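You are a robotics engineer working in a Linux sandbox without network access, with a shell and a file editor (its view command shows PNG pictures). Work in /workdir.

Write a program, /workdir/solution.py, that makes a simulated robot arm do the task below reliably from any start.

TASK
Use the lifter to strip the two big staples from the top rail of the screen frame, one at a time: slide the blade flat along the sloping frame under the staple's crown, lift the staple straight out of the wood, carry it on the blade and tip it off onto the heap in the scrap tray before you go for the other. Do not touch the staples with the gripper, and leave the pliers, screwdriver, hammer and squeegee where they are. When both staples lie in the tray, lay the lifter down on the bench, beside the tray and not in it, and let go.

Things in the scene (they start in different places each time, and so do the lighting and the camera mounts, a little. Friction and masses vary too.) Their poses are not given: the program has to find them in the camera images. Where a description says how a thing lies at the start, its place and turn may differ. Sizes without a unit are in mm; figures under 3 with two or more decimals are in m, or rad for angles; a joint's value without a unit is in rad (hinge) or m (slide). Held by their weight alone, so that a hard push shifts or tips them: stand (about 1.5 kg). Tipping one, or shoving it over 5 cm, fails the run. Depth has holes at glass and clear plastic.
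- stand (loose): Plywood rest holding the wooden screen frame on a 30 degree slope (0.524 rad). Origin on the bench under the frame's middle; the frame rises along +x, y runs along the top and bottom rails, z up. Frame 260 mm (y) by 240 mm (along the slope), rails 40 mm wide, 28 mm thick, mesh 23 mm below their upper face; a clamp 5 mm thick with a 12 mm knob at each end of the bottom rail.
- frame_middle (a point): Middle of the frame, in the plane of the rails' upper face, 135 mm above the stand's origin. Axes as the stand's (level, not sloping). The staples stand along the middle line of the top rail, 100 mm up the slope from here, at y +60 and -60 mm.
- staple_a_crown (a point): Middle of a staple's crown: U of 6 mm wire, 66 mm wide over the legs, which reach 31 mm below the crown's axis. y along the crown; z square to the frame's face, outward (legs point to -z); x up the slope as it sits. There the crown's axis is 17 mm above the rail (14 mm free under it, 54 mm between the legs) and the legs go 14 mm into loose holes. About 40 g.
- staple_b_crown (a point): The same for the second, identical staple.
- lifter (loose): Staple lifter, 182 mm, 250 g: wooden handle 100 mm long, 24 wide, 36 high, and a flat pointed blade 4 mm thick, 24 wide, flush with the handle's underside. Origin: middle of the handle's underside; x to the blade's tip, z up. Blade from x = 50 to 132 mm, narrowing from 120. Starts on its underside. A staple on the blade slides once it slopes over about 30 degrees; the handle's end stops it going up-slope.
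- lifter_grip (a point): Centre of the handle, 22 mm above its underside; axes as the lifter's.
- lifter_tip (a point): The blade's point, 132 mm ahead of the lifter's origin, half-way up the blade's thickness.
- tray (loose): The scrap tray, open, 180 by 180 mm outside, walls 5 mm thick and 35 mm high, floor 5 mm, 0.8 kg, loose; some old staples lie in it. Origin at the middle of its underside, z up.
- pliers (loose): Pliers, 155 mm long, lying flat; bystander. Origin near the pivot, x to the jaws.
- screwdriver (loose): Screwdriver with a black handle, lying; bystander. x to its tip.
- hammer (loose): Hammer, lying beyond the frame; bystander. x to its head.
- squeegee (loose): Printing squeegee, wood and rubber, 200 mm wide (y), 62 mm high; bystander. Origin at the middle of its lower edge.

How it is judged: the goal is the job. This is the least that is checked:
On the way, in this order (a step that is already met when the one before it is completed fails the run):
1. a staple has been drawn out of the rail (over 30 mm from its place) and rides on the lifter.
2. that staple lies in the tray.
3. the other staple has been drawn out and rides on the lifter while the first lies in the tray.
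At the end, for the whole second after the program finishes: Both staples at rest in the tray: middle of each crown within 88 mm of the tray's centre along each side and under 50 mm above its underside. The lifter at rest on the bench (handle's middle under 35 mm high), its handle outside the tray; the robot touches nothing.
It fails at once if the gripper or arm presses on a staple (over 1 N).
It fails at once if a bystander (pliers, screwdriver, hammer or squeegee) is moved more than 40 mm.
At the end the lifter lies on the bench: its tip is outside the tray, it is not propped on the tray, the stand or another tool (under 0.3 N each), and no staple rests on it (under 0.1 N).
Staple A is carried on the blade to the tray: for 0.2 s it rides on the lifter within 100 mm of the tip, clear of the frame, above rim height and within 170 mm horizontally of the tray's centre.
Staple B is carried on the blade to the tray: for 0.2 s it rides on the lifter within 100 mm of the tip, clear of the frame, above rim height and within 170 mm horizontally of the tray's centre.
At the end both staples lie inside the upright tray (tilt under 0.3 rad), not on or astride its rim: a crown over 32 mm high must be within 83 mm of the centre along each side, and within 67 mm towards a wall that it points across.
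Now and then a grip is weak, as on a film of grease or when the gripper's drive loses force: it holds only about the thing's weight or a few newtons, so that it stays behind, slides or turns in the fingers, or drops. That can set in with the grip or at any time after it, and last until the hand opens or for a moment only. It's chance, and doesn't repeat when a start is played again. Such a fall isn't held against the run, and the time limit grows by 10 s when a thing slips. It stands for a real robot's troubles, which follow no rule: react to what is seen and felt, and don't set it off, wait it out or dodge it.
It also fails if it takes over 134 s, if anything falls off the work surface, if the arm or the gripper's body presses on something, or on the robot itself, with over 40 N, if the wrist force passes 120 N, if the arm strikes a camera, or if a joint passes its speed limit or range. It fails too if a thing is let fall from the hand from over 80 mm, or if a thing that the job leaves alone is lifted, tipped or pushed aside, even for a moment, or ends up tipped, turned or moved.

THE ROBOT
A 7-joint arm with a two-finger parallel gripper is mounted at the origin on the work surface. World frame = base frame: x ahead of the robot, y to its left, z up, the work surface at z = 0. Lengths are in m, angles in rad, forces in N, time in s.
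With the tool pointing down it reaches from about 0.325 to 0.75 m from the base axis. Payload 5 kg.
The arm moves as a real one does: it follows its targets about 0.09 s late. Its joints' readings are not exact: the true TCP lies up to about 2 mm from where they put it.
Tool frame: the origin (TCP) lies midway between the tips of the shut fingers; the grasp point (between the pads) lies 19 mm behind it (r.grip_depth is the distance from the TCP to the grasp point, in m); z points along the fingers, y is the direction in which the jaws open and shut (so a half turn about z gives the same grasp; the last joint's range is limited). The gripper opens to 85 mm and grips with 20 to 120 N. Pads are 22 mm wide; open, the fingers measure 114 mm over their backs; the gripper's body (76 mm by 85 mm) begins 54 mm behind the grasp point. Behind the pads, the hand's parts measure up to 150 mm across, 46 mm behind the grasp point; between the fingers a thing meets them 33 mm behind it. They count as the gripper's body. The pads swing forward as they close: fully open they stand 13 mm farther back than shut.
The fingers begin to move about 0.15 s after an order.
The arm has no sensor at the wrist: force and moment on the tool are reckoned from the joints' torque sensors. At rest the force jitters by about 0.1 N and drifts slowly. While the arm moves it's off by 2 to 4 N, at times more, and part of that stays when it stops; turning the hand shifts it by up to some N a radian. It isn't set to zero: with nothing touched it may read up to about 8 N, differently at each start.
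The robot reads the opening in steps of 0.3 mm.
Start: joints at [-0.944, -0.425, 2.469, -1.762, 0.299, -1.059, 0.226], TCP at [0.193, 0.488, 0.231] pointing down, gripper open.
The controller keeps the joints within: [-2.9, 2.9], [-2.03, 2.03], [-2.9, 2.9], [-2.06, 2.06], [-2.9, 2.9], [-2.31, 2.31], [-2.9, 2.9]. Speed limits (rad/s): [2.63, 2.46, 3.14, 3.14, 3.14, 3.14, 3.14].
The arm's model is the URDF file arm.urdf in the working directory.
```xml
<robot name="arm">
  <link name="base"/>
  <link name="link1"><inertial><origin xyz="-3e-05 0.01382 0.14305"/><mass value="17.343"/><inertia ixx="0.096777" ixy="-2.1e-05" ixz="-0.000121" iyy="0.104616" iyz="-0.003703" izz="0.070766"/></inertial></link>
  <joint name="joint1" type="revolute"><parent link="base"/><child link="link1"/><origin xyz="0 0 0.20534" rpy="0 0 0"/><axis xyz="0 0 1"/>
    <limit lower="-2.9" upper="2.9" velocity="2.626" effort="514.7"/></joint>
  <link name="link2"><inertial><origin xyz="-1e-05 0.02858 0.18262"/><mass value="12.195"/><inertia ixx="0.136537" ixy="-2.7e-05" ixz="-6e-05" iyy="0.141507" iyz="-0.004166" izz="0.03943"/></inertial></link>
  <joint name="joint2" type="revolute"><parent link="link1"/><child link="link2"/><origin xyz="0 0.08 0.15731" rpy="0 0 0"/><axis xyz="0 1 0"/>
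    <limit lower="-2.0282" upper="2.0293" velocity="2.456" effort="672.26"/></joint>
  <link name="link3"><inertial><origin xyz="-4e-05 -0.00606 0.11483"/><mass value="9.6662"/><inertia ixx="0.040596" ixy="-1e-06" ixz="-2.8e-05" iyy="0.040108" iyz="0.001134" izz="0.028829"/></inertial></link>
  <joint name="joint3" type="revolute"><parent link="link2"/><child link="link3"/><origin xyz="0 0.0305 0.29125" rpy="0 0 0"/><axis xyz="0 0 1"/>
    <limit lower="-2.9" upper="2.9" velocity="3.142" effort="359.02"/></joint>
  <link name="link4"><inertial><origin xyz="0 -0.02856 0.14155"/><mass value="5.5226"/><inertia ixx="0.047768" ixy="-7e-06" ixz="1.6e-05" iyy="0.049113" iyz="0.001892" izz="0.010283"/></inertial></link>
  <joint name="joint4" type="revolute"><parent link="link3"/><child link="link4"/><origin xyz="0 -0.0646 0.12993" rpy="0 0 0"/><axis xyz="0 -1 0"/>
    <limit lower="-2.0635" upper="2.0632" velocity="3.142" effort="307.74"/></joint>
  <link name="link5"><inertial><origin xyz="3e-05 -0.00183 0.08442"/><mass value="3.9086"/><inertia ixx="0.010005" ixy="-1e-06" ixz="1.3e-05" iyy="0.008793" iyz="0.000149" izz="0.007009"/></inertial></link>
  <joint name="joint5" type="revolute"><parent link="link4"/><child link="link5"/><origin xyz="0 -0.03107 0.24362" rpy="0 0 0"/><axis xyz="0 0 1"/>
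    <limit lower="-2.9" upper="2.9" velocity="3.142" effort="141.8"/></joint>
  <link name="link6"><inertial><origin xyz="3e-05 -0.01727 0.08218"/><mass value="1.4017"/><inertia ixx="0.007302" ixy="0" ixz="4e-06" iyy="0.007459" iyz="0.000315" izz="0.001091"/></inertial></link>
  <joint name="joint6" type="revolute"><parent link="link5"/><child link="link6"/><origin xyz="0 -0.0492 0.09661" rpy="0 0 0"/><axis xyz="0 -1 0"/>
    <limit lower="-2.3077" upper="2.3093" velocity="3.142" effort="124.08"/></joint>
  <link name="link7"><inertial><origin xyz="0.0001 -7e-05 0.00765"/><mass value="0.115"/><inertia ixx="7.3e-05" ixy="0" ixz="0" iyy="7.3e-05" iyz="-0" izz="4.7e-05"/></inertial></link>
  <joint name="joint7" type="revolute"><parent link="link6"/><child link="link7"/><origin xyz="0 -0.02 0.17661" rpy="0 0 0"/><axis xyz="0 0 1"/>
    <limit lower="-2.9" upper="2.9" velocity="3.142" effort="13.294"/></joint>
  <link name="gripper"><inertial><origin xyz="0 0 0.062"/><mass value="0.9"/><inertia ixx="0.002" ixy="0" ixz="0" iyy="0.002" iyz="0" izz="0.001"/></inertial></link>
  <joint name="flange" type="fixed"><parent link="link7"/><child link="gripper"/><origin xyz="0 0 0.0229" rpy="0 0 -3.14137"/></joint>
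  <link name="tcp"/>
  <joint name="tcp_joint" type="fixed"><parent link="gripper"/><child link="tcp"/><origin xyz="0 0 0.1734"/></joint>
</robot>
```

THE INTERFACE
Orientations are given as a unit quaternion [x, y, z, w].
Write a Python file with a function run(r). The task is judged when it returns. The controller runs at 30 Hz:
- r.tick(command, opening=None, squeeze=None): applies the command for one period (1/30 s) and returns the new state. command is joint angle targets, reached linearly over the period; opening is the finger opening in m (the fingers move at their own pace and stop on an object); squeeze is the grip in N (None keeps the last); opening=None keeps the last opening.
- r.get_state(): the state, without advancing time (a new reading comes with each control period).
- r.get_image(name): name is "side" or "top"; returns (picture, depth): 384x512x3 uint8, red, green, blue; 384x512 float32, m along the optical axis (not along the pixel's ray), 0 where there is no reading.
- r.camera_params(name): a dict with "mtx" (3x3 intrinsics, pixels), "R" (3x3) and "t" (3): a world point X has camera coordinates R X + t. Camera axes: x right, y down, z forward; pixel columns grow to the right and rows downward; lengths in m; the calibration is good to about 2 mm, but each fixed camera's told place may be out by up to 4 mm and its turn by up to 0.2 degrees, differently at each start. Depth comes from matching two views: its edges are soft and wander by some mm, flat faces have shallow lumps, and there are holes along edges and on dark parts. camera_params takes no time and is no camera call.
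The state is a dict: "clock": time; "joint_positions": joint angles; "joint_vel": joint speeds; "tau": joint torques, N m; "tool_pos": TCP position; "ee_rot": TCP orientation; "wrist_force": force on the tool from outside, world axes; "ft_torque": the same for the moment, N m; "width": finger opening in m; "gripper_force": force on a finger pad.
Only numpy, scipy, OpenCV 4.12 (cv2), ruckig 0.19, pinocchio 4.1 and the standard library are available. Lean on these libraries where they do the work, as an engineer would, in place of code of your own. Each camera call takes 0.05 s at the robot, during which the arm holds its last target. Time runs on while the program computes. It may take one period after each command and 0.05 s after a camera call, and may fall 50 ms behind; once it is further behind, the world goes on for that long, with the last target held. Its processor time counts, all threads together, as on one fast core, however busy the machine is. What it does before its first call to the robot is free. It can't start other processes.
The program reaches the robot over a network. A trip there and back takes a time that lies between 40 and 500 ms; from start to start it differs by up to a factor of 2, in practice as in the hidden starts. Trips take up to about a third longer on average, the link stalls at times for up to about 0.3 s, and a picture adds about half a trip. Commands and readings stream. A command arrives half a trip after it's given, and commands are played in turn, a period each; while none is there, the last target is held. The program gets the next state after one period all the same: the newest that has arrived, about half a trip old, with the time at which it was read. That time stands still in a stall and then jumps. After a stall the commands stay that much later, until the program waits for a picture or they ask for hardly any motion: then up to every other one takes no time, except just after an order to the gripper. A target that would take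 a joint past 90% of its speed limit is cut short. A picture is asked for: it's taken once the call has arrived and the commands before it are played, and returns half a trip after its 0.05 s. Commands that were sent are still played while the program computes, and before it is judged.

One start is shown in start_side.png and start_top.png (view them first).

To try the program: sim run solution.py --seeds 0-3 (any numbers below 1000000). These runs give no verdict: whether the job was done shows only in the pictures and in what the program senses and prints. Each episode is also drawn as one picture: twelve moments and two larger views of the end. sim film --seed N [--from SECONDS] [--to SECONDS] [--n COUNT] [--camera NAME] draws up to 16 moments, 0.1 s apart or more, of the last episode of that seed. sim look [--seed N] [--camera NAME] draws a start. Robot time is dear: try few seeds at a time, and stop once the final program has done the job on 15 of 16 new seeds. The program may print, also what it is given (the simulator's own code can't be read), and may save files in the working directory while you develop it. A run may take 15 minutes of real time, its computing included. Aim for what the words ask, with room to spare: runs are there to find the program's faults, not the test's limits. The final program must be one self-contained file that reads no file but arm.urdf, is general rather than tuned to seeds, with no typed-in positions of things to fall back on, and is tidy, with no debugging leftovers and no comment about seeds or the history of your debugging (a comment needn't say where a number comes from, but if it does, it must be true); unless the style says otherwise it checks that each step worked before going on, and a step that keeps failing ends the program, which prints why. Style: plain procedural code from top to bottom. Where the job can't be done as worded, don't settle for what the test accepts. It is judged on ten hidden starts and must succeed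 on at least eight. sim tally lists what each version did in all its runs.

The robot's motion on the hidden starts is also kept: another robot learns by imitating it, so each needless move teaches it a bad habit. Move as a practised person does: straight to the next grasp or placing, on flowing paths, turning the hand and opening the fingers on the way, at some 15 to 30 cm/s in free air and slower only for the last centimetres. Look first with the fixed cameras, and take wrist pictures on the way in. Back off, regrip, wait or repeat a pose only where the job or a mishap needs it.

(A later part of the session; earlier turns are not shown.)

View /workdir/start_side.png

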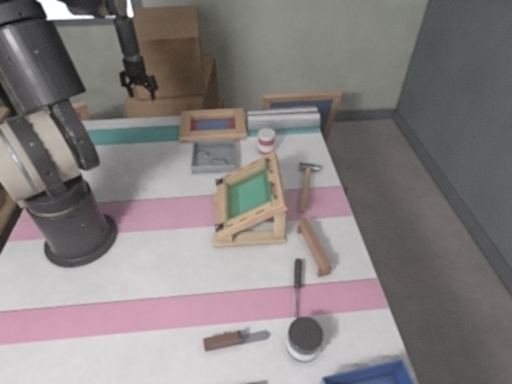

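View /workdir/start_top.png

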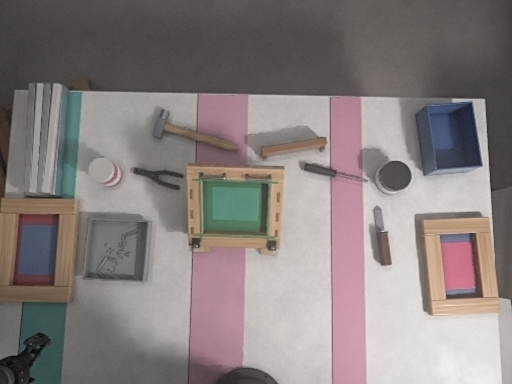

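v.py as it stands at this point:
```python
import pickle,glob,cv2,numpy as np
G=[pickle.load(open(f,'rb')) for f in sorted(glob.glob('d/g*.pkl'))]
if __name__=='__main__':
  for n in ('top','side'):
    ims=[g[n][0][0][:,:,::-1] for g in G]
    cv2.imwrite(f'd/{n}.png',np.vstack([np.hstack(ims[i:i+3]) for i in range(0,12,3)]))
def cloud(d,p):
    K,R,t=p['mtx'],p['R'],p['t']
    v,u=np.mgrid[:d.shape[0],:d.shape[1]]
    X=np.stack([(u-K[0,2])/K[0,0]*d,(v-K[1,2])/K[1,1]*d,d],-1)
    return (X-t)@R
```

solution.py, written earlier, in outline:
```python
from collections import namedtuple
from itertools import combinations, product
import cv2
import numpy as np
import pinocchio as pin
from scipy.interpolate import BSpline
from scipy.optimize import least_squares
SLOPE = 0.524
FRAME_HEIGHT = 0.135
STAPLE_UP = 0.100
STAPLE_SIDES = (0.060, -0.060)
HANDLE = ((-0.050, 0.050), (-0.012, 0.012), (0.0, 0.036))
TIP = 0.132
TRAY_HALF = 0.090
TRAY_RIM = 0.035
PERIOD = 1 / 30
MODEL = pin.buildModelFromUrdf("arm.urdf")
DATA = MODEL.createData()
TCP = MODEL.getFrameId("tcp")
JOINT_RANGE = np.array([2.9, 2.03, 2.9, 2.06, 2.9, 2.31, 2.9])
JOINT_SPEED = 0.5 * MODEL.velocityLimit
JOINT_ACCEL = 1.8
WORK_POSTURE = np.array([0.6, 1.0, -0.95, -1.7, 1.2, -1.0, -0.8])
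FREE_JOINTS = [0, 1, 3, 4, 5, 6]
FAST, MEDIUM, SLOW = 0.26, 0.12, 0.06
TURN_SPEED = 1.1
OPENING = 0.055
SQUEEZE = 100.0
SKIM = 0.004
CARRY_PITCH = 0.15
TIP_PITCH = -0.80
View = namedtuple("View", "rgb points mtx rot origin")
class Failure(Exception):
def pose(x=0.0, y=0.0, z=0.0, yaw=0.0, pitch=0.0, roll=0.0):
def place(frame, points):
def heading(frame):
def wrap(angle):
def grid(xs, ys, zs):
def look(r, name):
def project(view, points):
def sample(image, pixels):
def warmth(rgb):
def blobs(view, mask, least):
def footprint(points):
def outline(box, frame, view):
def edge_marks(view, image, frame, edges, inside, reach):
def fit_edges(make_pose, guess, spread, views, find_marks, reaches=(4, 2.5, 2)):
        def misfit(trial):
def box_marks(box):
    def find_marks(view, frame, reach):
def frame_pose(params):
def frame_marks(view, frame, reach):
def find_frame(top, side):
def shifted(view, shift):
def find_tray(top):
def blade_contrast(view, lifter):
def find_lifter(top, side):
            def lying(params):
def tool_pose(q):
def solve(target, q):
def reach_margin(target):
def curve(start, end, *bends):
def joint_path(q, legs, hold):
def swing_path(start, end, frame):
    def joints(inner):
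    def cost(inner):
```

```bash
cd /workdir; python3 - <<'E'
s=open('part.py').read()
i=s.index("    trouble = move(job, [(curve(hover, entry)")
s=s[:i]+'''    free = under * pose(z=0.03)
    out = raised(free, 0.035)
    legs = [(curve(hover, entry), SLOW), (curve(entry, under), SLOW),
            (curve(under, free), 0.7 * SLOW), (curve(free, out), MEDIUM)]
    trouble = move(job, legs, bump=7.0, watch_grip=True)
    if not holding(job):
        return False, DROP
    if trouble:
        along, _, lifted = line.actInv(here(job).translation)
        if trouble == BUMP or lifted < 0.005:
            lowered = line * pose(along)
            way = [lowered, entry, hover] if along > STAPLE_UP - 0.022 else [hover]
            move(job, [(curve(a, b), SLOW) for a, b in zip([here(job)] + way, way)])
            return False, trouble
        move(job, [(curve(here(job), free if lifted < 0.03 else out), SLOW), (curve(free, out)[-1:], MEDIUM)])
    top = look(job, "top")
    if not staple_on_blade(job, top, out * pose(*offset)) and staple_in_rail(job, top, y):
        return False, "the blade missed the staple"
    return True, trouble


def tipping_poses(job):
    """Level over the tray, then nose down at the heap, turned no more than the arm's reach asks."""
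    for turn in sorted(np.arange(-1.5, 1.51, 0.1), key=abs):
        yaw = heading(job.frame) + turn
        tipped = pose(*job.tray.translation[:2], 0, yaw) * pose(-0.025, 0, 0.047, pitch=TIP_PITCH) * pose(-TIP)
        level = pose(*above(tipped, 0.015), yaw, -0.1)
        if min(reach_margin(tipped * job.hold), reach_margin(level * job.hold)) > 0.2:
            return level, tipped
    raise Failure("the tray is out of reach")


def tip_off(job, y, count):
    """Carry the staple to the tray and tip it off. Returns (whether it lies there, trouble)."""
    start = here(job)
    level, tipped = tipping_poses(job)
    legs = [(curve(start, level, above(start, 0.05), above(level, 0.09)), FAST), (curve(level, tipped), MEDIUM)]
    trouble = move(job, legs, bump=12.0, watch_grip=True, press_on=True)
    if trouble == BUMP and np.linalg.norm(here(job).translation - tipped.translation) > 0.03:
        start = here(job)
        level, tipped = raised(level, 0.04), raised(tipped, 0.04)
        move(job, [(curve(start, level, above(start, 0.1), above(level, 0.09)), MEDIUM),
                   (curve(level, tipped), MEDIUM)], bump=12.0)
    if trouble != DROP:
        side = look(job, "side")
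        if new_wire_in_tray(job, side, job.tray_view, tipped, 3.6e-4):
            job.tray_view = side
            return True, trouble

    # In doubt, get a clear view of the rail and the tray.
    step_aside(job, 1.3)
    top = look(job, "top")
    if staple_in_rail(job, top, y):
        return False, trouble or "the blade missed the staple"
    if not new_wire_in_tray(job, top, job.first_top, here(job), count * 3e-4):
        raise Failure("a staple has fallen outside the tray, where the blade can't get under it")
    job.tray_view = look(job, "side")
    return True, trouble


def work(job):
    survey(job, look(job, "top"), look(job, "side"))
    top = job.first_top = job.before["top"]
    found = find_lifter(job, top, job.before["side"], top.points[..., 2])
    if not found or found[1] != "flat":
        raise Failure("no lifter lies on the bench")
    lifter = found[0]
    forget_lifter(job, lifter)
    trouble = None
    if not grasp(job, lifter, 0):
        print("The first grip failed.")
        fetch_lifter(job, False)

    nearer_first = sorted(STAPLE_SIDES, key=lambda y: -y * job.frame.actInv(lifter.translation)[1])
    for count, y in enumerate(nearer_first, 1):
        for attempt in range(TRIES):
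            if trouble:
                regrip(job, all_round=trouble == BUMP or attempt > 1)
            done, trouble = draw_staple(job, y)
            if done:
                done, later_trouble = tip_off(job, y, count)
                trouble = later_trouble or trouble
            if trouble:
                print(f"Staple {count}: {trouble}.")
            if done:
                break
        else:
            raise Failure(f"staple {count} is still in the rail after {TRIES} tries")
    put_away(job, trouble)


def run(r):
    job = SimpleNamespace(r=r, q=np.array(r.get_state()["joint_positions"]), before={},
                          shifts={"top": np.zeros(3), "side": np.zeros(3)})
    job.hold = grip_pose(job)
    try:
        work(job)
        print("Both staples lie in the tray and the lifter lies beside it.")
    except Failure as reason:
        print(f"Stopped: {reason}.")
'''
s=s.replace('''def crown_contrast(job, top, y):
    """How much greyer than the rail the ends of a staple's crown look."""
    crown = grid([STAPLE_UP], y + np.r_[-28:-18:3, 19:29:3] / 1000, [CROWN_HEIGHT])
    wire, wood = [warmth(sample(top.rgb, project(top, place(job.frame, crown + [up, 0, 0])))).mean()
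                  for up in (0, 0.017)]
    return wood - wire
''','''def staple_in_rail(job, top, y):
    """Whether the ends of a crown stand out from the rail as they did in the kept picture."""
    crown = grid([STAPLE_UP], y + np.r_[-28:-18:3, 19:29:3] / 1000, [CROWN_HEIGHT])

    def contrast(view):
        wire, wood = [warmth(sample(view.rgb, project(view, place(job.frame, crown + [up, 0, 0])))).mean()
                      for up in (0, 0.017)]
        return wood - wire

    print('rail', contrast(top), contrast(job.before["top"]))
    return contrast(top) > 0.85 * contrast(job.before["top"])
''')
s=s.replace('trouble, braking = "the lifter dropped", True','trouble, braking = DROP, True').replace('TRIES = 4\n','TRIES = 4\nDROP, BUMP = "the lifter dropped", "the lifter bumped into something"\n')
open('solution.py','w').write(s)
E
cat > o1.py <<'E'
import glob,pickle,numpy as np,cv2,time
import solution as S
from solution import *
np.set_printoptions(precision=3,suppress=True,linewidth=200)
class R:
    grip_depth=.0187
    def __init__(s,P): s.P=P; s.i={'side':0,'top':1}
    def at(s,i): s.i={'side':i,'top':i+1}
    def get_image(s,n): return s.P[s.i[n]][2]
    def camera_params(s,n): return s.P[s.i[n]][3]
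def start(P):
    job=SimpleNamespace(r=R(P),before={},shifts={"top": np.zeros(3), "side": np.zeros(3)}); job.hold=grip_pose(job)
    survey(job,look(job,'top'),look(job,'side')); top=job.first_top=job.before['top']
    L,lie=find_lifter(job,top,job.before['side'],top.points[...,2]); forget_lifter(job,L); return job,L,lie
def gp(g): return [(0,n,g[n][0],g[n+'_p']) for n in('side','top')]
if __name__=='__main__':
  from v import G
  for g in G:
    job,L,lie=start(gp(g)); print(lie,L.translation,round(heading(L),2))
  for f in sorted(glob.glob('d/r*.pkl')):
    D=pickle.load(open(f,'rb')); P=D['pics']; job,L,lie=start(P); hold=pin.SE3(D['hold']); print('--',lie)
    Ls=[tool_pose(p[4]['joint_positions'])*hold.inverse() for p in P]
    for i in (2,8):
        y=job.frame.actInv(Ls[i].translation)[1]
        job.r.at(i); blade_offset(job,Ls[i]); a=staple_in_rail(job,look(job,'top'),y); job.r.at(i+2); top=look(job,'top'); b=staple_on_blade(job,top,Ls[i+3]); c=staple_in_rail(job,top,y)
        job.r.at(i+4); side=look(job,'side'); d=new_wire_in_tray(job,side,job.tray_view,Ls[i+4],3.6e-4); job.tray_view=side; print('=',a,b,c,d)
  for f in sorted(glob.glob('d/p*.pkl')):
    D=pickle.load(open(f,'rb')); P=D['pics']; job,L,lie=start(P); job.r.at(4); top,side=look(job,'top'),look(job,'side'); before=job.before['top']
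    rise = (top.points[..., 2] - before.points[..., 2]) * (brightening(top, before) < -0.15)
    F=find_lifter(job,top,side,rise); print(F and (F[1],F[0].translation,heading(F[0]),hand_fits(top,F[0]*job.hold)))
E
python3 o1.py | awk '/^(blade|rail|on blade|tray)/{printf "%s | ",$0;next}{print}' | sed -E 's/(\.[0-9]{3})[0-9]+/\1/g'
```

```text
flat [0.446 0.329 0.   ] 0.08
flat [0.467 0.317 0.   ] 0.07
flat [ 0.489 -0.359  0.   ] 0.14
side [ 0.725 -0.263 -0.012] -1.36
side [ 0.724 -0.246 -0.012] -1.35
flat [0.467 0.306 0.   ] 0.51
flat [ 0.48  -0.285  0.   ] 0.04
flat [0.403 0.365 0.   ] 0.3
flat [ 0.432 -0.299  0.   ] 0.03
side [ 0.741 -0.242 -0.012] 1.3
side [ 0.793 -0.315 -0.012] -1.03
flat [0.462 0.305 0.   ] -0.38
flat [0.456 0.291 0.   ] 0.02
flat [ 0.444 -0.379  0.   ] 0.11
flat [ 0.494 -0.388  0.   ] 0.51
-- flat
blade [ 1.    2.77 -4.4  -0.02  0.76  0.43] | rail 0.043 0.039 | on blade [0.13 0.38] | rail 0.032 0.039 | tray 0.207 0.013 | = True True False True
blade [ 2.    1.08 -2.44  0.02  0.8   0.54] | rail 0.056 0.043 | on blade [0.2  0.39] | rail 0.029 0.043 | tray 0.171 0.010 | = True True False True
-- flat
blade [-4.    3.17 -2.64  0.05  0.75  0.56] | rail 0.043 0.033 | on blade [0.02 0.11] | rail 0.019 0.033 | tray 0.110 0.024 | = True True False True
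blade [-4.    4.26 -4.48  0.05  0.76  0.58] | rail 0.044 0.040 | on blade [0.11 0.17] | rail 0.018 0.040 | tray 0.135 0.034 | = True True False True
-- flat
blade [ 2.    0.96 -1.88 -0.01  0.73  0.53] | rail 0.037 0.039 | on blade [0.1  0.27] | rail 0.019 0.039 | tray 0.186 0.013 | = True True False True
blade [ 4.   -1.55  0.51  0.02  0.77  0.56] | rail 0.061 0.055 | on blade [0.21 0.46] | rail 0.015 0.055 | tray 0.237 0.013 | = True True False True
-- flat
blade [-3.   -1.61 -0.26 -0.03  0.75  0.41] | rail 0.053 0.048 | on blade [0.11 0.18] | rail 0.027 0.048 | tray 0.165 0.015 | = True True False True
blade [-1.   -2.8   2.28 -0.08  0.78  0.46] | rail 0.044 0.045 | on blade [0.2  0.42] | rail 0.010 0.045 | tray 0.161 0.015 | = True True False True
-- flat
blade [ 9.    0.71 -3.88  0.    0.7   0.58] | rail 0.070 0.067 | on blade [0.27 0.46] | rail 0.030 0.067 | tray 0.212 0.025 | = True True False True
blade [10.   -1.19 -0.68  0.    0.63  0.57] | rail 0.087 0.086 | on blade [0.38 0.37] | rail 0.025 0.086 | tray 0.166 0.025 | = True True False True
-- side
blade [ 5.   -0.3   1.24 -0.02  0.8   0.49] | rail 0.045 0.042 | on blade [0.22 0.44] | rail 0.010 0.042 | tray 0.161 0.017 | = True True False True
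blade [ 0.    1.25 -2.38  0.02  0.75  0.45] | rail 0.042 0.041 | on blade [0.06 0.32] | rail 0.016 0.041 | tray 0.219 0.017 | = True True False True
-- flat
blade [ 3.   -3.93  1.22  0.02  0.77  0.56] | rail 0.027 0.029 | on blade [0.02 0.33] | rail 0.002 0.029 | tray 0.116 0.014 | = True True False True
blade [ 0.   -1.88 -5.2   0.03  0.73  0.45] | rail 0.045 0.049 | on blade [0.14 0.14] | rail 0.011 0.049 | tray 0.132 0.020 | = True True False True
-- flat
blade [ 3.   -1.03  1.76  0.03  0.77  0.45] | rail 0.063 0.066 | on blade [0.17 0.54] | rail 0.018 0.066 | tray 0.098 0.020 | = True True False True
blade [ 0.    0.81 -2.56  0.01  0.72  0.37] | rail 0.025 0.023 | on blade [0.13 0.31] | rail 0.010 0.023 | tray 0.067 0.017 | = True True False True
-- propped
blade [ 6.   -5.55  3.27  0.02  0.79  0.46] | rail 0.088 0.086 | on blade [0.19 0.33] | rail 0.015 0.086 | tray 0.173 0.024 | = True True False True
blade [ 4.   -3.83 -1.17  0.02  0.75  0.45] | rail 0.090 0.086 | on blade [0.17 0.32] | rail 0.035 0.086 | tray 0.109 0.018 | = True True False True
-- side
blade [-1.    2.01 -2.13  0.03  0.74  0.44] | rail 0.046 0.040 | on blade [0.16 0.23] | rail 0.027 0.040 | tray 0.126 0.011 | = True True False True
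blade [-1.    0.5  -1.34  0.02  0.77  0.47] | rail 0.023 0.021 | on blade [0.02 0.4 ] | rail 0.025 0.021 | tray 0.132 0.010 | = True True True True
-- side
blade [-35.   -17.03  -9.66   0.15   0.01   0.02] | rail 0.071 0.068 | on blade [0.02 0.02] | rail 0.070 0.068 | tray 0.035 0.016 | = True False True False
blade [-35.     0.58 -10.33  -0.47   0.     0.01] | rail 0.065 0.066 | on blade [0.01 0.03] | rail 0.067 0.066 | tray 0.030 0.017 | = True False True False
-- side
blade [ 0.    0.93 -6.35  0.03  0.73  0.38] | rail 0.042 0.036 | on blade [0.19 0.29] | rail 0.013 0.036 | tray 0.117 0.011 | = True True False True
blade [ 3.   -0.19 -2.51 -0.    0.77  0.51] | rail 0.056 0.027 | on blade [0.22 0.55] | rail 0.002 0.027 | tray 0.093 0.012 | = True True False True
-- flat
blade [ 1.    0.52  5.02 -0.03  0.73  0.51] | rail 0.041 0.040 | on blade [0.1  0.47] | rail 0.016 0.040 | tray 0.100 0.020 | = True True False True
blade [-1.    1.28  3.16 -0.07  0.71  0.47] | rail 0.068 0.068 | on blade [0.17 0.23] | rail 0.028 0.068 | tray 0.103 0.017 | = True True False True
('flat', array([0.48 , 0.249, 0.   ]), np.float64(0.011), np.True_)
('side', array([ 0.403,  0.015, -0.012]), np.float64(1.864), np.False_)
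('flat', array([ 0.485, -0.203,  0.   ]), np.float64(-0.066), np.True_)
('flat', array([0.463, 0.289, 0.   ]), np.float64(0.720), np.True_)
('side', array([ 0.57 , -0.342, -0.012]), np.float64(-1.757), np.True_)
('side', array([ 0.726, -0.276, -0.012]), np.float64(2.287), np.False_)
('flat', array([ 0.496, -0.238,  0.   ]), np.float64(-0.355), np.True_)
```

```bash
cd /workdir; cat > o2.py <<'E'
from o1 import *
from v import G
Ps=[gp(g) for g in G]+[pickle.load(open(f,'rb'))['pics'] for f in sorted(glob.glob('d/[rp]*.pkl'))]
for P in Ps:
    job=SimpleNamespace(r=R(P),before={},shifts={"top": np.zeros(3), "side": np.zeros(3)}); top=look(job,'top'); o=[]
    for p,c in blobs(top,top.points[...,2]>.015,100):
        ce,l,w,y=footprint(p)
        if .06<l<.16 and w<.07 and np.median(p[:,2])<.24:
            hi=p[:,2]>np.median(p[:,2]); o.append(np.array([ce[0],l,w,np.median(p[hi,2]),np.median(warmth(c)),np.median(warmth(c[hi]))]))
    print(*sorted(o,key=lambda a:a[0]))
E
python3 o2.py
```

```text
[0.447 0.102 0.03  0.034 0.167 0.185] [0.741 0.092 0.025 0.023 0.042 0.034]
[0.087 0.1   0.021 0.056 0.028 0.031] [0.464 0.103 0.034 0.035 0.136 0.159]
[0.084 0.1   0.017 0.035 0.024 0.026] [0.482 0.105 0.04  0.032 0.132 0.141] [0.727 0.099 0.034 0.021 0.035 0.033]
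[0.416 0.107 0.041 0.035 0.146 0.15 ] [0.447 0.139 0.022 0.022 0.016 0.015] [0.723 0.11  0.028 0.026 0.053 0.043]
[0.092 0.086 0.017 0.029 0.024 0.03 ] [0.464 0.098 0.029 0.033 0.146 0.15 ] [0.724 0.095 0.027 0.023 0.06  0.052]
[0.085 0.122 0.029 0.055 0.018 0.02 ] [0.463 0.102 0.031 0.034 0.158 0.173] [0.699 0.097 0.024 0.022 0.041 0.037]
[0.477 0.102 0.032 0.034 0.166 0.168] [0.676 0.089 0.034 0.024 0.034 0.035]
[0.09  0.083 0.016 0.029 0.021 0.02 ] [0.402 0.101 0.036 0.035 0.123 0.145] [0.701 0.104 0.022 0.024 0.042 0.041]
[0.084 0.103 0.025 0.048 0.029 0.033] [0.427 0.106 0.037 0.033 0.172 0.177] [0.64  0.105 0.024 0.024 0.043 0.038]
[0.1   0.092 0.033 0.039 0.038 0.043] [0.421 0.105 0.033 0.032 0.187 0.206] [0.744 0.103 0.029 0.025 0.072 0.061]
[0.476 0.1   0.03  0.031 0.116 0.112] [0.793 0.097 0.024 0.023 0.054 0.053]
[0.084 0.107 0.025 0.043 0.028 0.03 ] [0.455 0.099 0.03  0.031 0.138 0.142] [0.716 0.156 0.064 0.025 0.072 0.061]
[0.089 0.13  0.035 0.07  0.028 0.028] [0.389 0.094 0.029 0.02  0.    0.   ] [0.455 0.104 0.036 0.032 0.107 0.127] [0.678 0.106 0.025 0.024 0.043 0.039]
[0.079 0.144 0.056 0.09  0.034 0.035] [0.394 0.109 0.037 0.021 0.014 0.014] [0.441 0.101 0.037 0.034 0.103 0.109] [0.511 0.154 0.053 0.021 0.011 0.011] [0.707 0.092 0.027 0.024 0.038 0.034]
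[0.077 0.129 0.031 0.064 0.026 0.026] [0.492 0.107 0.035 0.032 0.091 0.099] [0.659 0.098 0.022 0.024 0.035 0.033]
[0.087 0.139 0.032 0.073 0.03  0.03 ] [0.454 0.112 0.039 0.033 0.105 0.128] [0.678 0.103 0.029 0.024 0.043 0.043]
[0.078 0.156 0.058 0.089 0.035 0.033] [0.441 0.102 0.034 0.035 0.101 0.107] [0.707 0.097 0.027 0.022 0.038 0.035]
[0.081 0.129 0.039 0.071 0.036 0.038] [0.46  0.102 0.033 0.034 0.109 0.112] [0.698 0.1   0.03  0.023 0.04  0.038]
[0.455 0.103 0.03  0.034 0.178 0.197] [0.718 0.093 0.027 0.023 0.03  0.023]
[0.095 0.089 0.019 0.031 0.036 0.038] [0.453 0.103 0.033 0.034 0.109 0.117] [0.573 0.097 0.032 0.023 0.058 0.052]
[0.076 0.142 0.039 0.082 0.028 0.029] [0.431 0.103 0.036 0.032 0.128 0.143] [0.727 0.099 0.023 0.024 0.053 0.043]
[0.476 0.103 0.036 0.033 0.146 0.15 ] [0.702 0.094 0.02  0.022 0.039 0.03 ]
[0.087 0.098 0.016 0.051 0.025 0.031] [0.465 0.106 0.037 0.036 0.132 0.157]
[0.085 0.089 0.019 0.037 0.022 0.023] [0.483 0.108 0.038 0.033 0.13  0.14 ]
[0.447 0.102 0.032 0.034 0.169 0.183] [0.74  0.097 0.02  0.022 0.038 0.03 ]
[0.089 0.077 0.022 0.05  0.019 0.023] [0.462 0.108 0.034 0.035 0.157 0.176] [0.703 0.097 0.027 0.024 0.044 0.035]
[0.093 0.072 0.022 0.03  0.019 0.02 ] [0.403 0.094 0.033 0.034 0.123 0.145] [0.701 0.102 0.025 0.022 0.042 0.041]
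[0.466 0.098 0.031 0.032 0.147 0.148] [0.725 0.102 0.026 0.023 0.061 0.057]
[0.078 0.159 0.052 0.084 0.03  0.035] [0.415 0.11  0.041 0.034 0.144 0.149] [0.466 0.139 0.064 0.021 0.017 0.016] [0.729 0.134 0.063 0.026 0.06  0.049]
[0.478 0.098 0.036 0.033 0.167 0.17 ] [0.674 0.09  0.028 0.023 0.034 0.03 ]
[0.084 0.104 0.024 0.046 0.03  0.033] [0.43  0.101 0.037 0.034 0.174 0.178] [0.638 0.103 0.025 0.024 0.045 0.037]
[0.095 0.094 0.022 0.033 0.036 0.041] [0.424 0.11  0.037 0.034 0.184 0.203] [0.742 0.105 0.03  0.024 0.075 0.058]
[0.478 0.104 0.032 0.03  0.114 0.111] [0.794 0.085 0.023 0.022 0.05  0.047]
[0.084 0.106 0.022 0.049 0.029 0.031] [0.455 0.103 0.033 0.031 0.146 0.162] [0.739 0.109 0.029 0.024 0.072 0.07 ]
[0.084 0.108 0.016 0.038 0.022 0.023] [0.465 0.108 0.032 0.033 0.138 0.139] [0.72  0.095 0.025 0.023 0.031 0.031]
```

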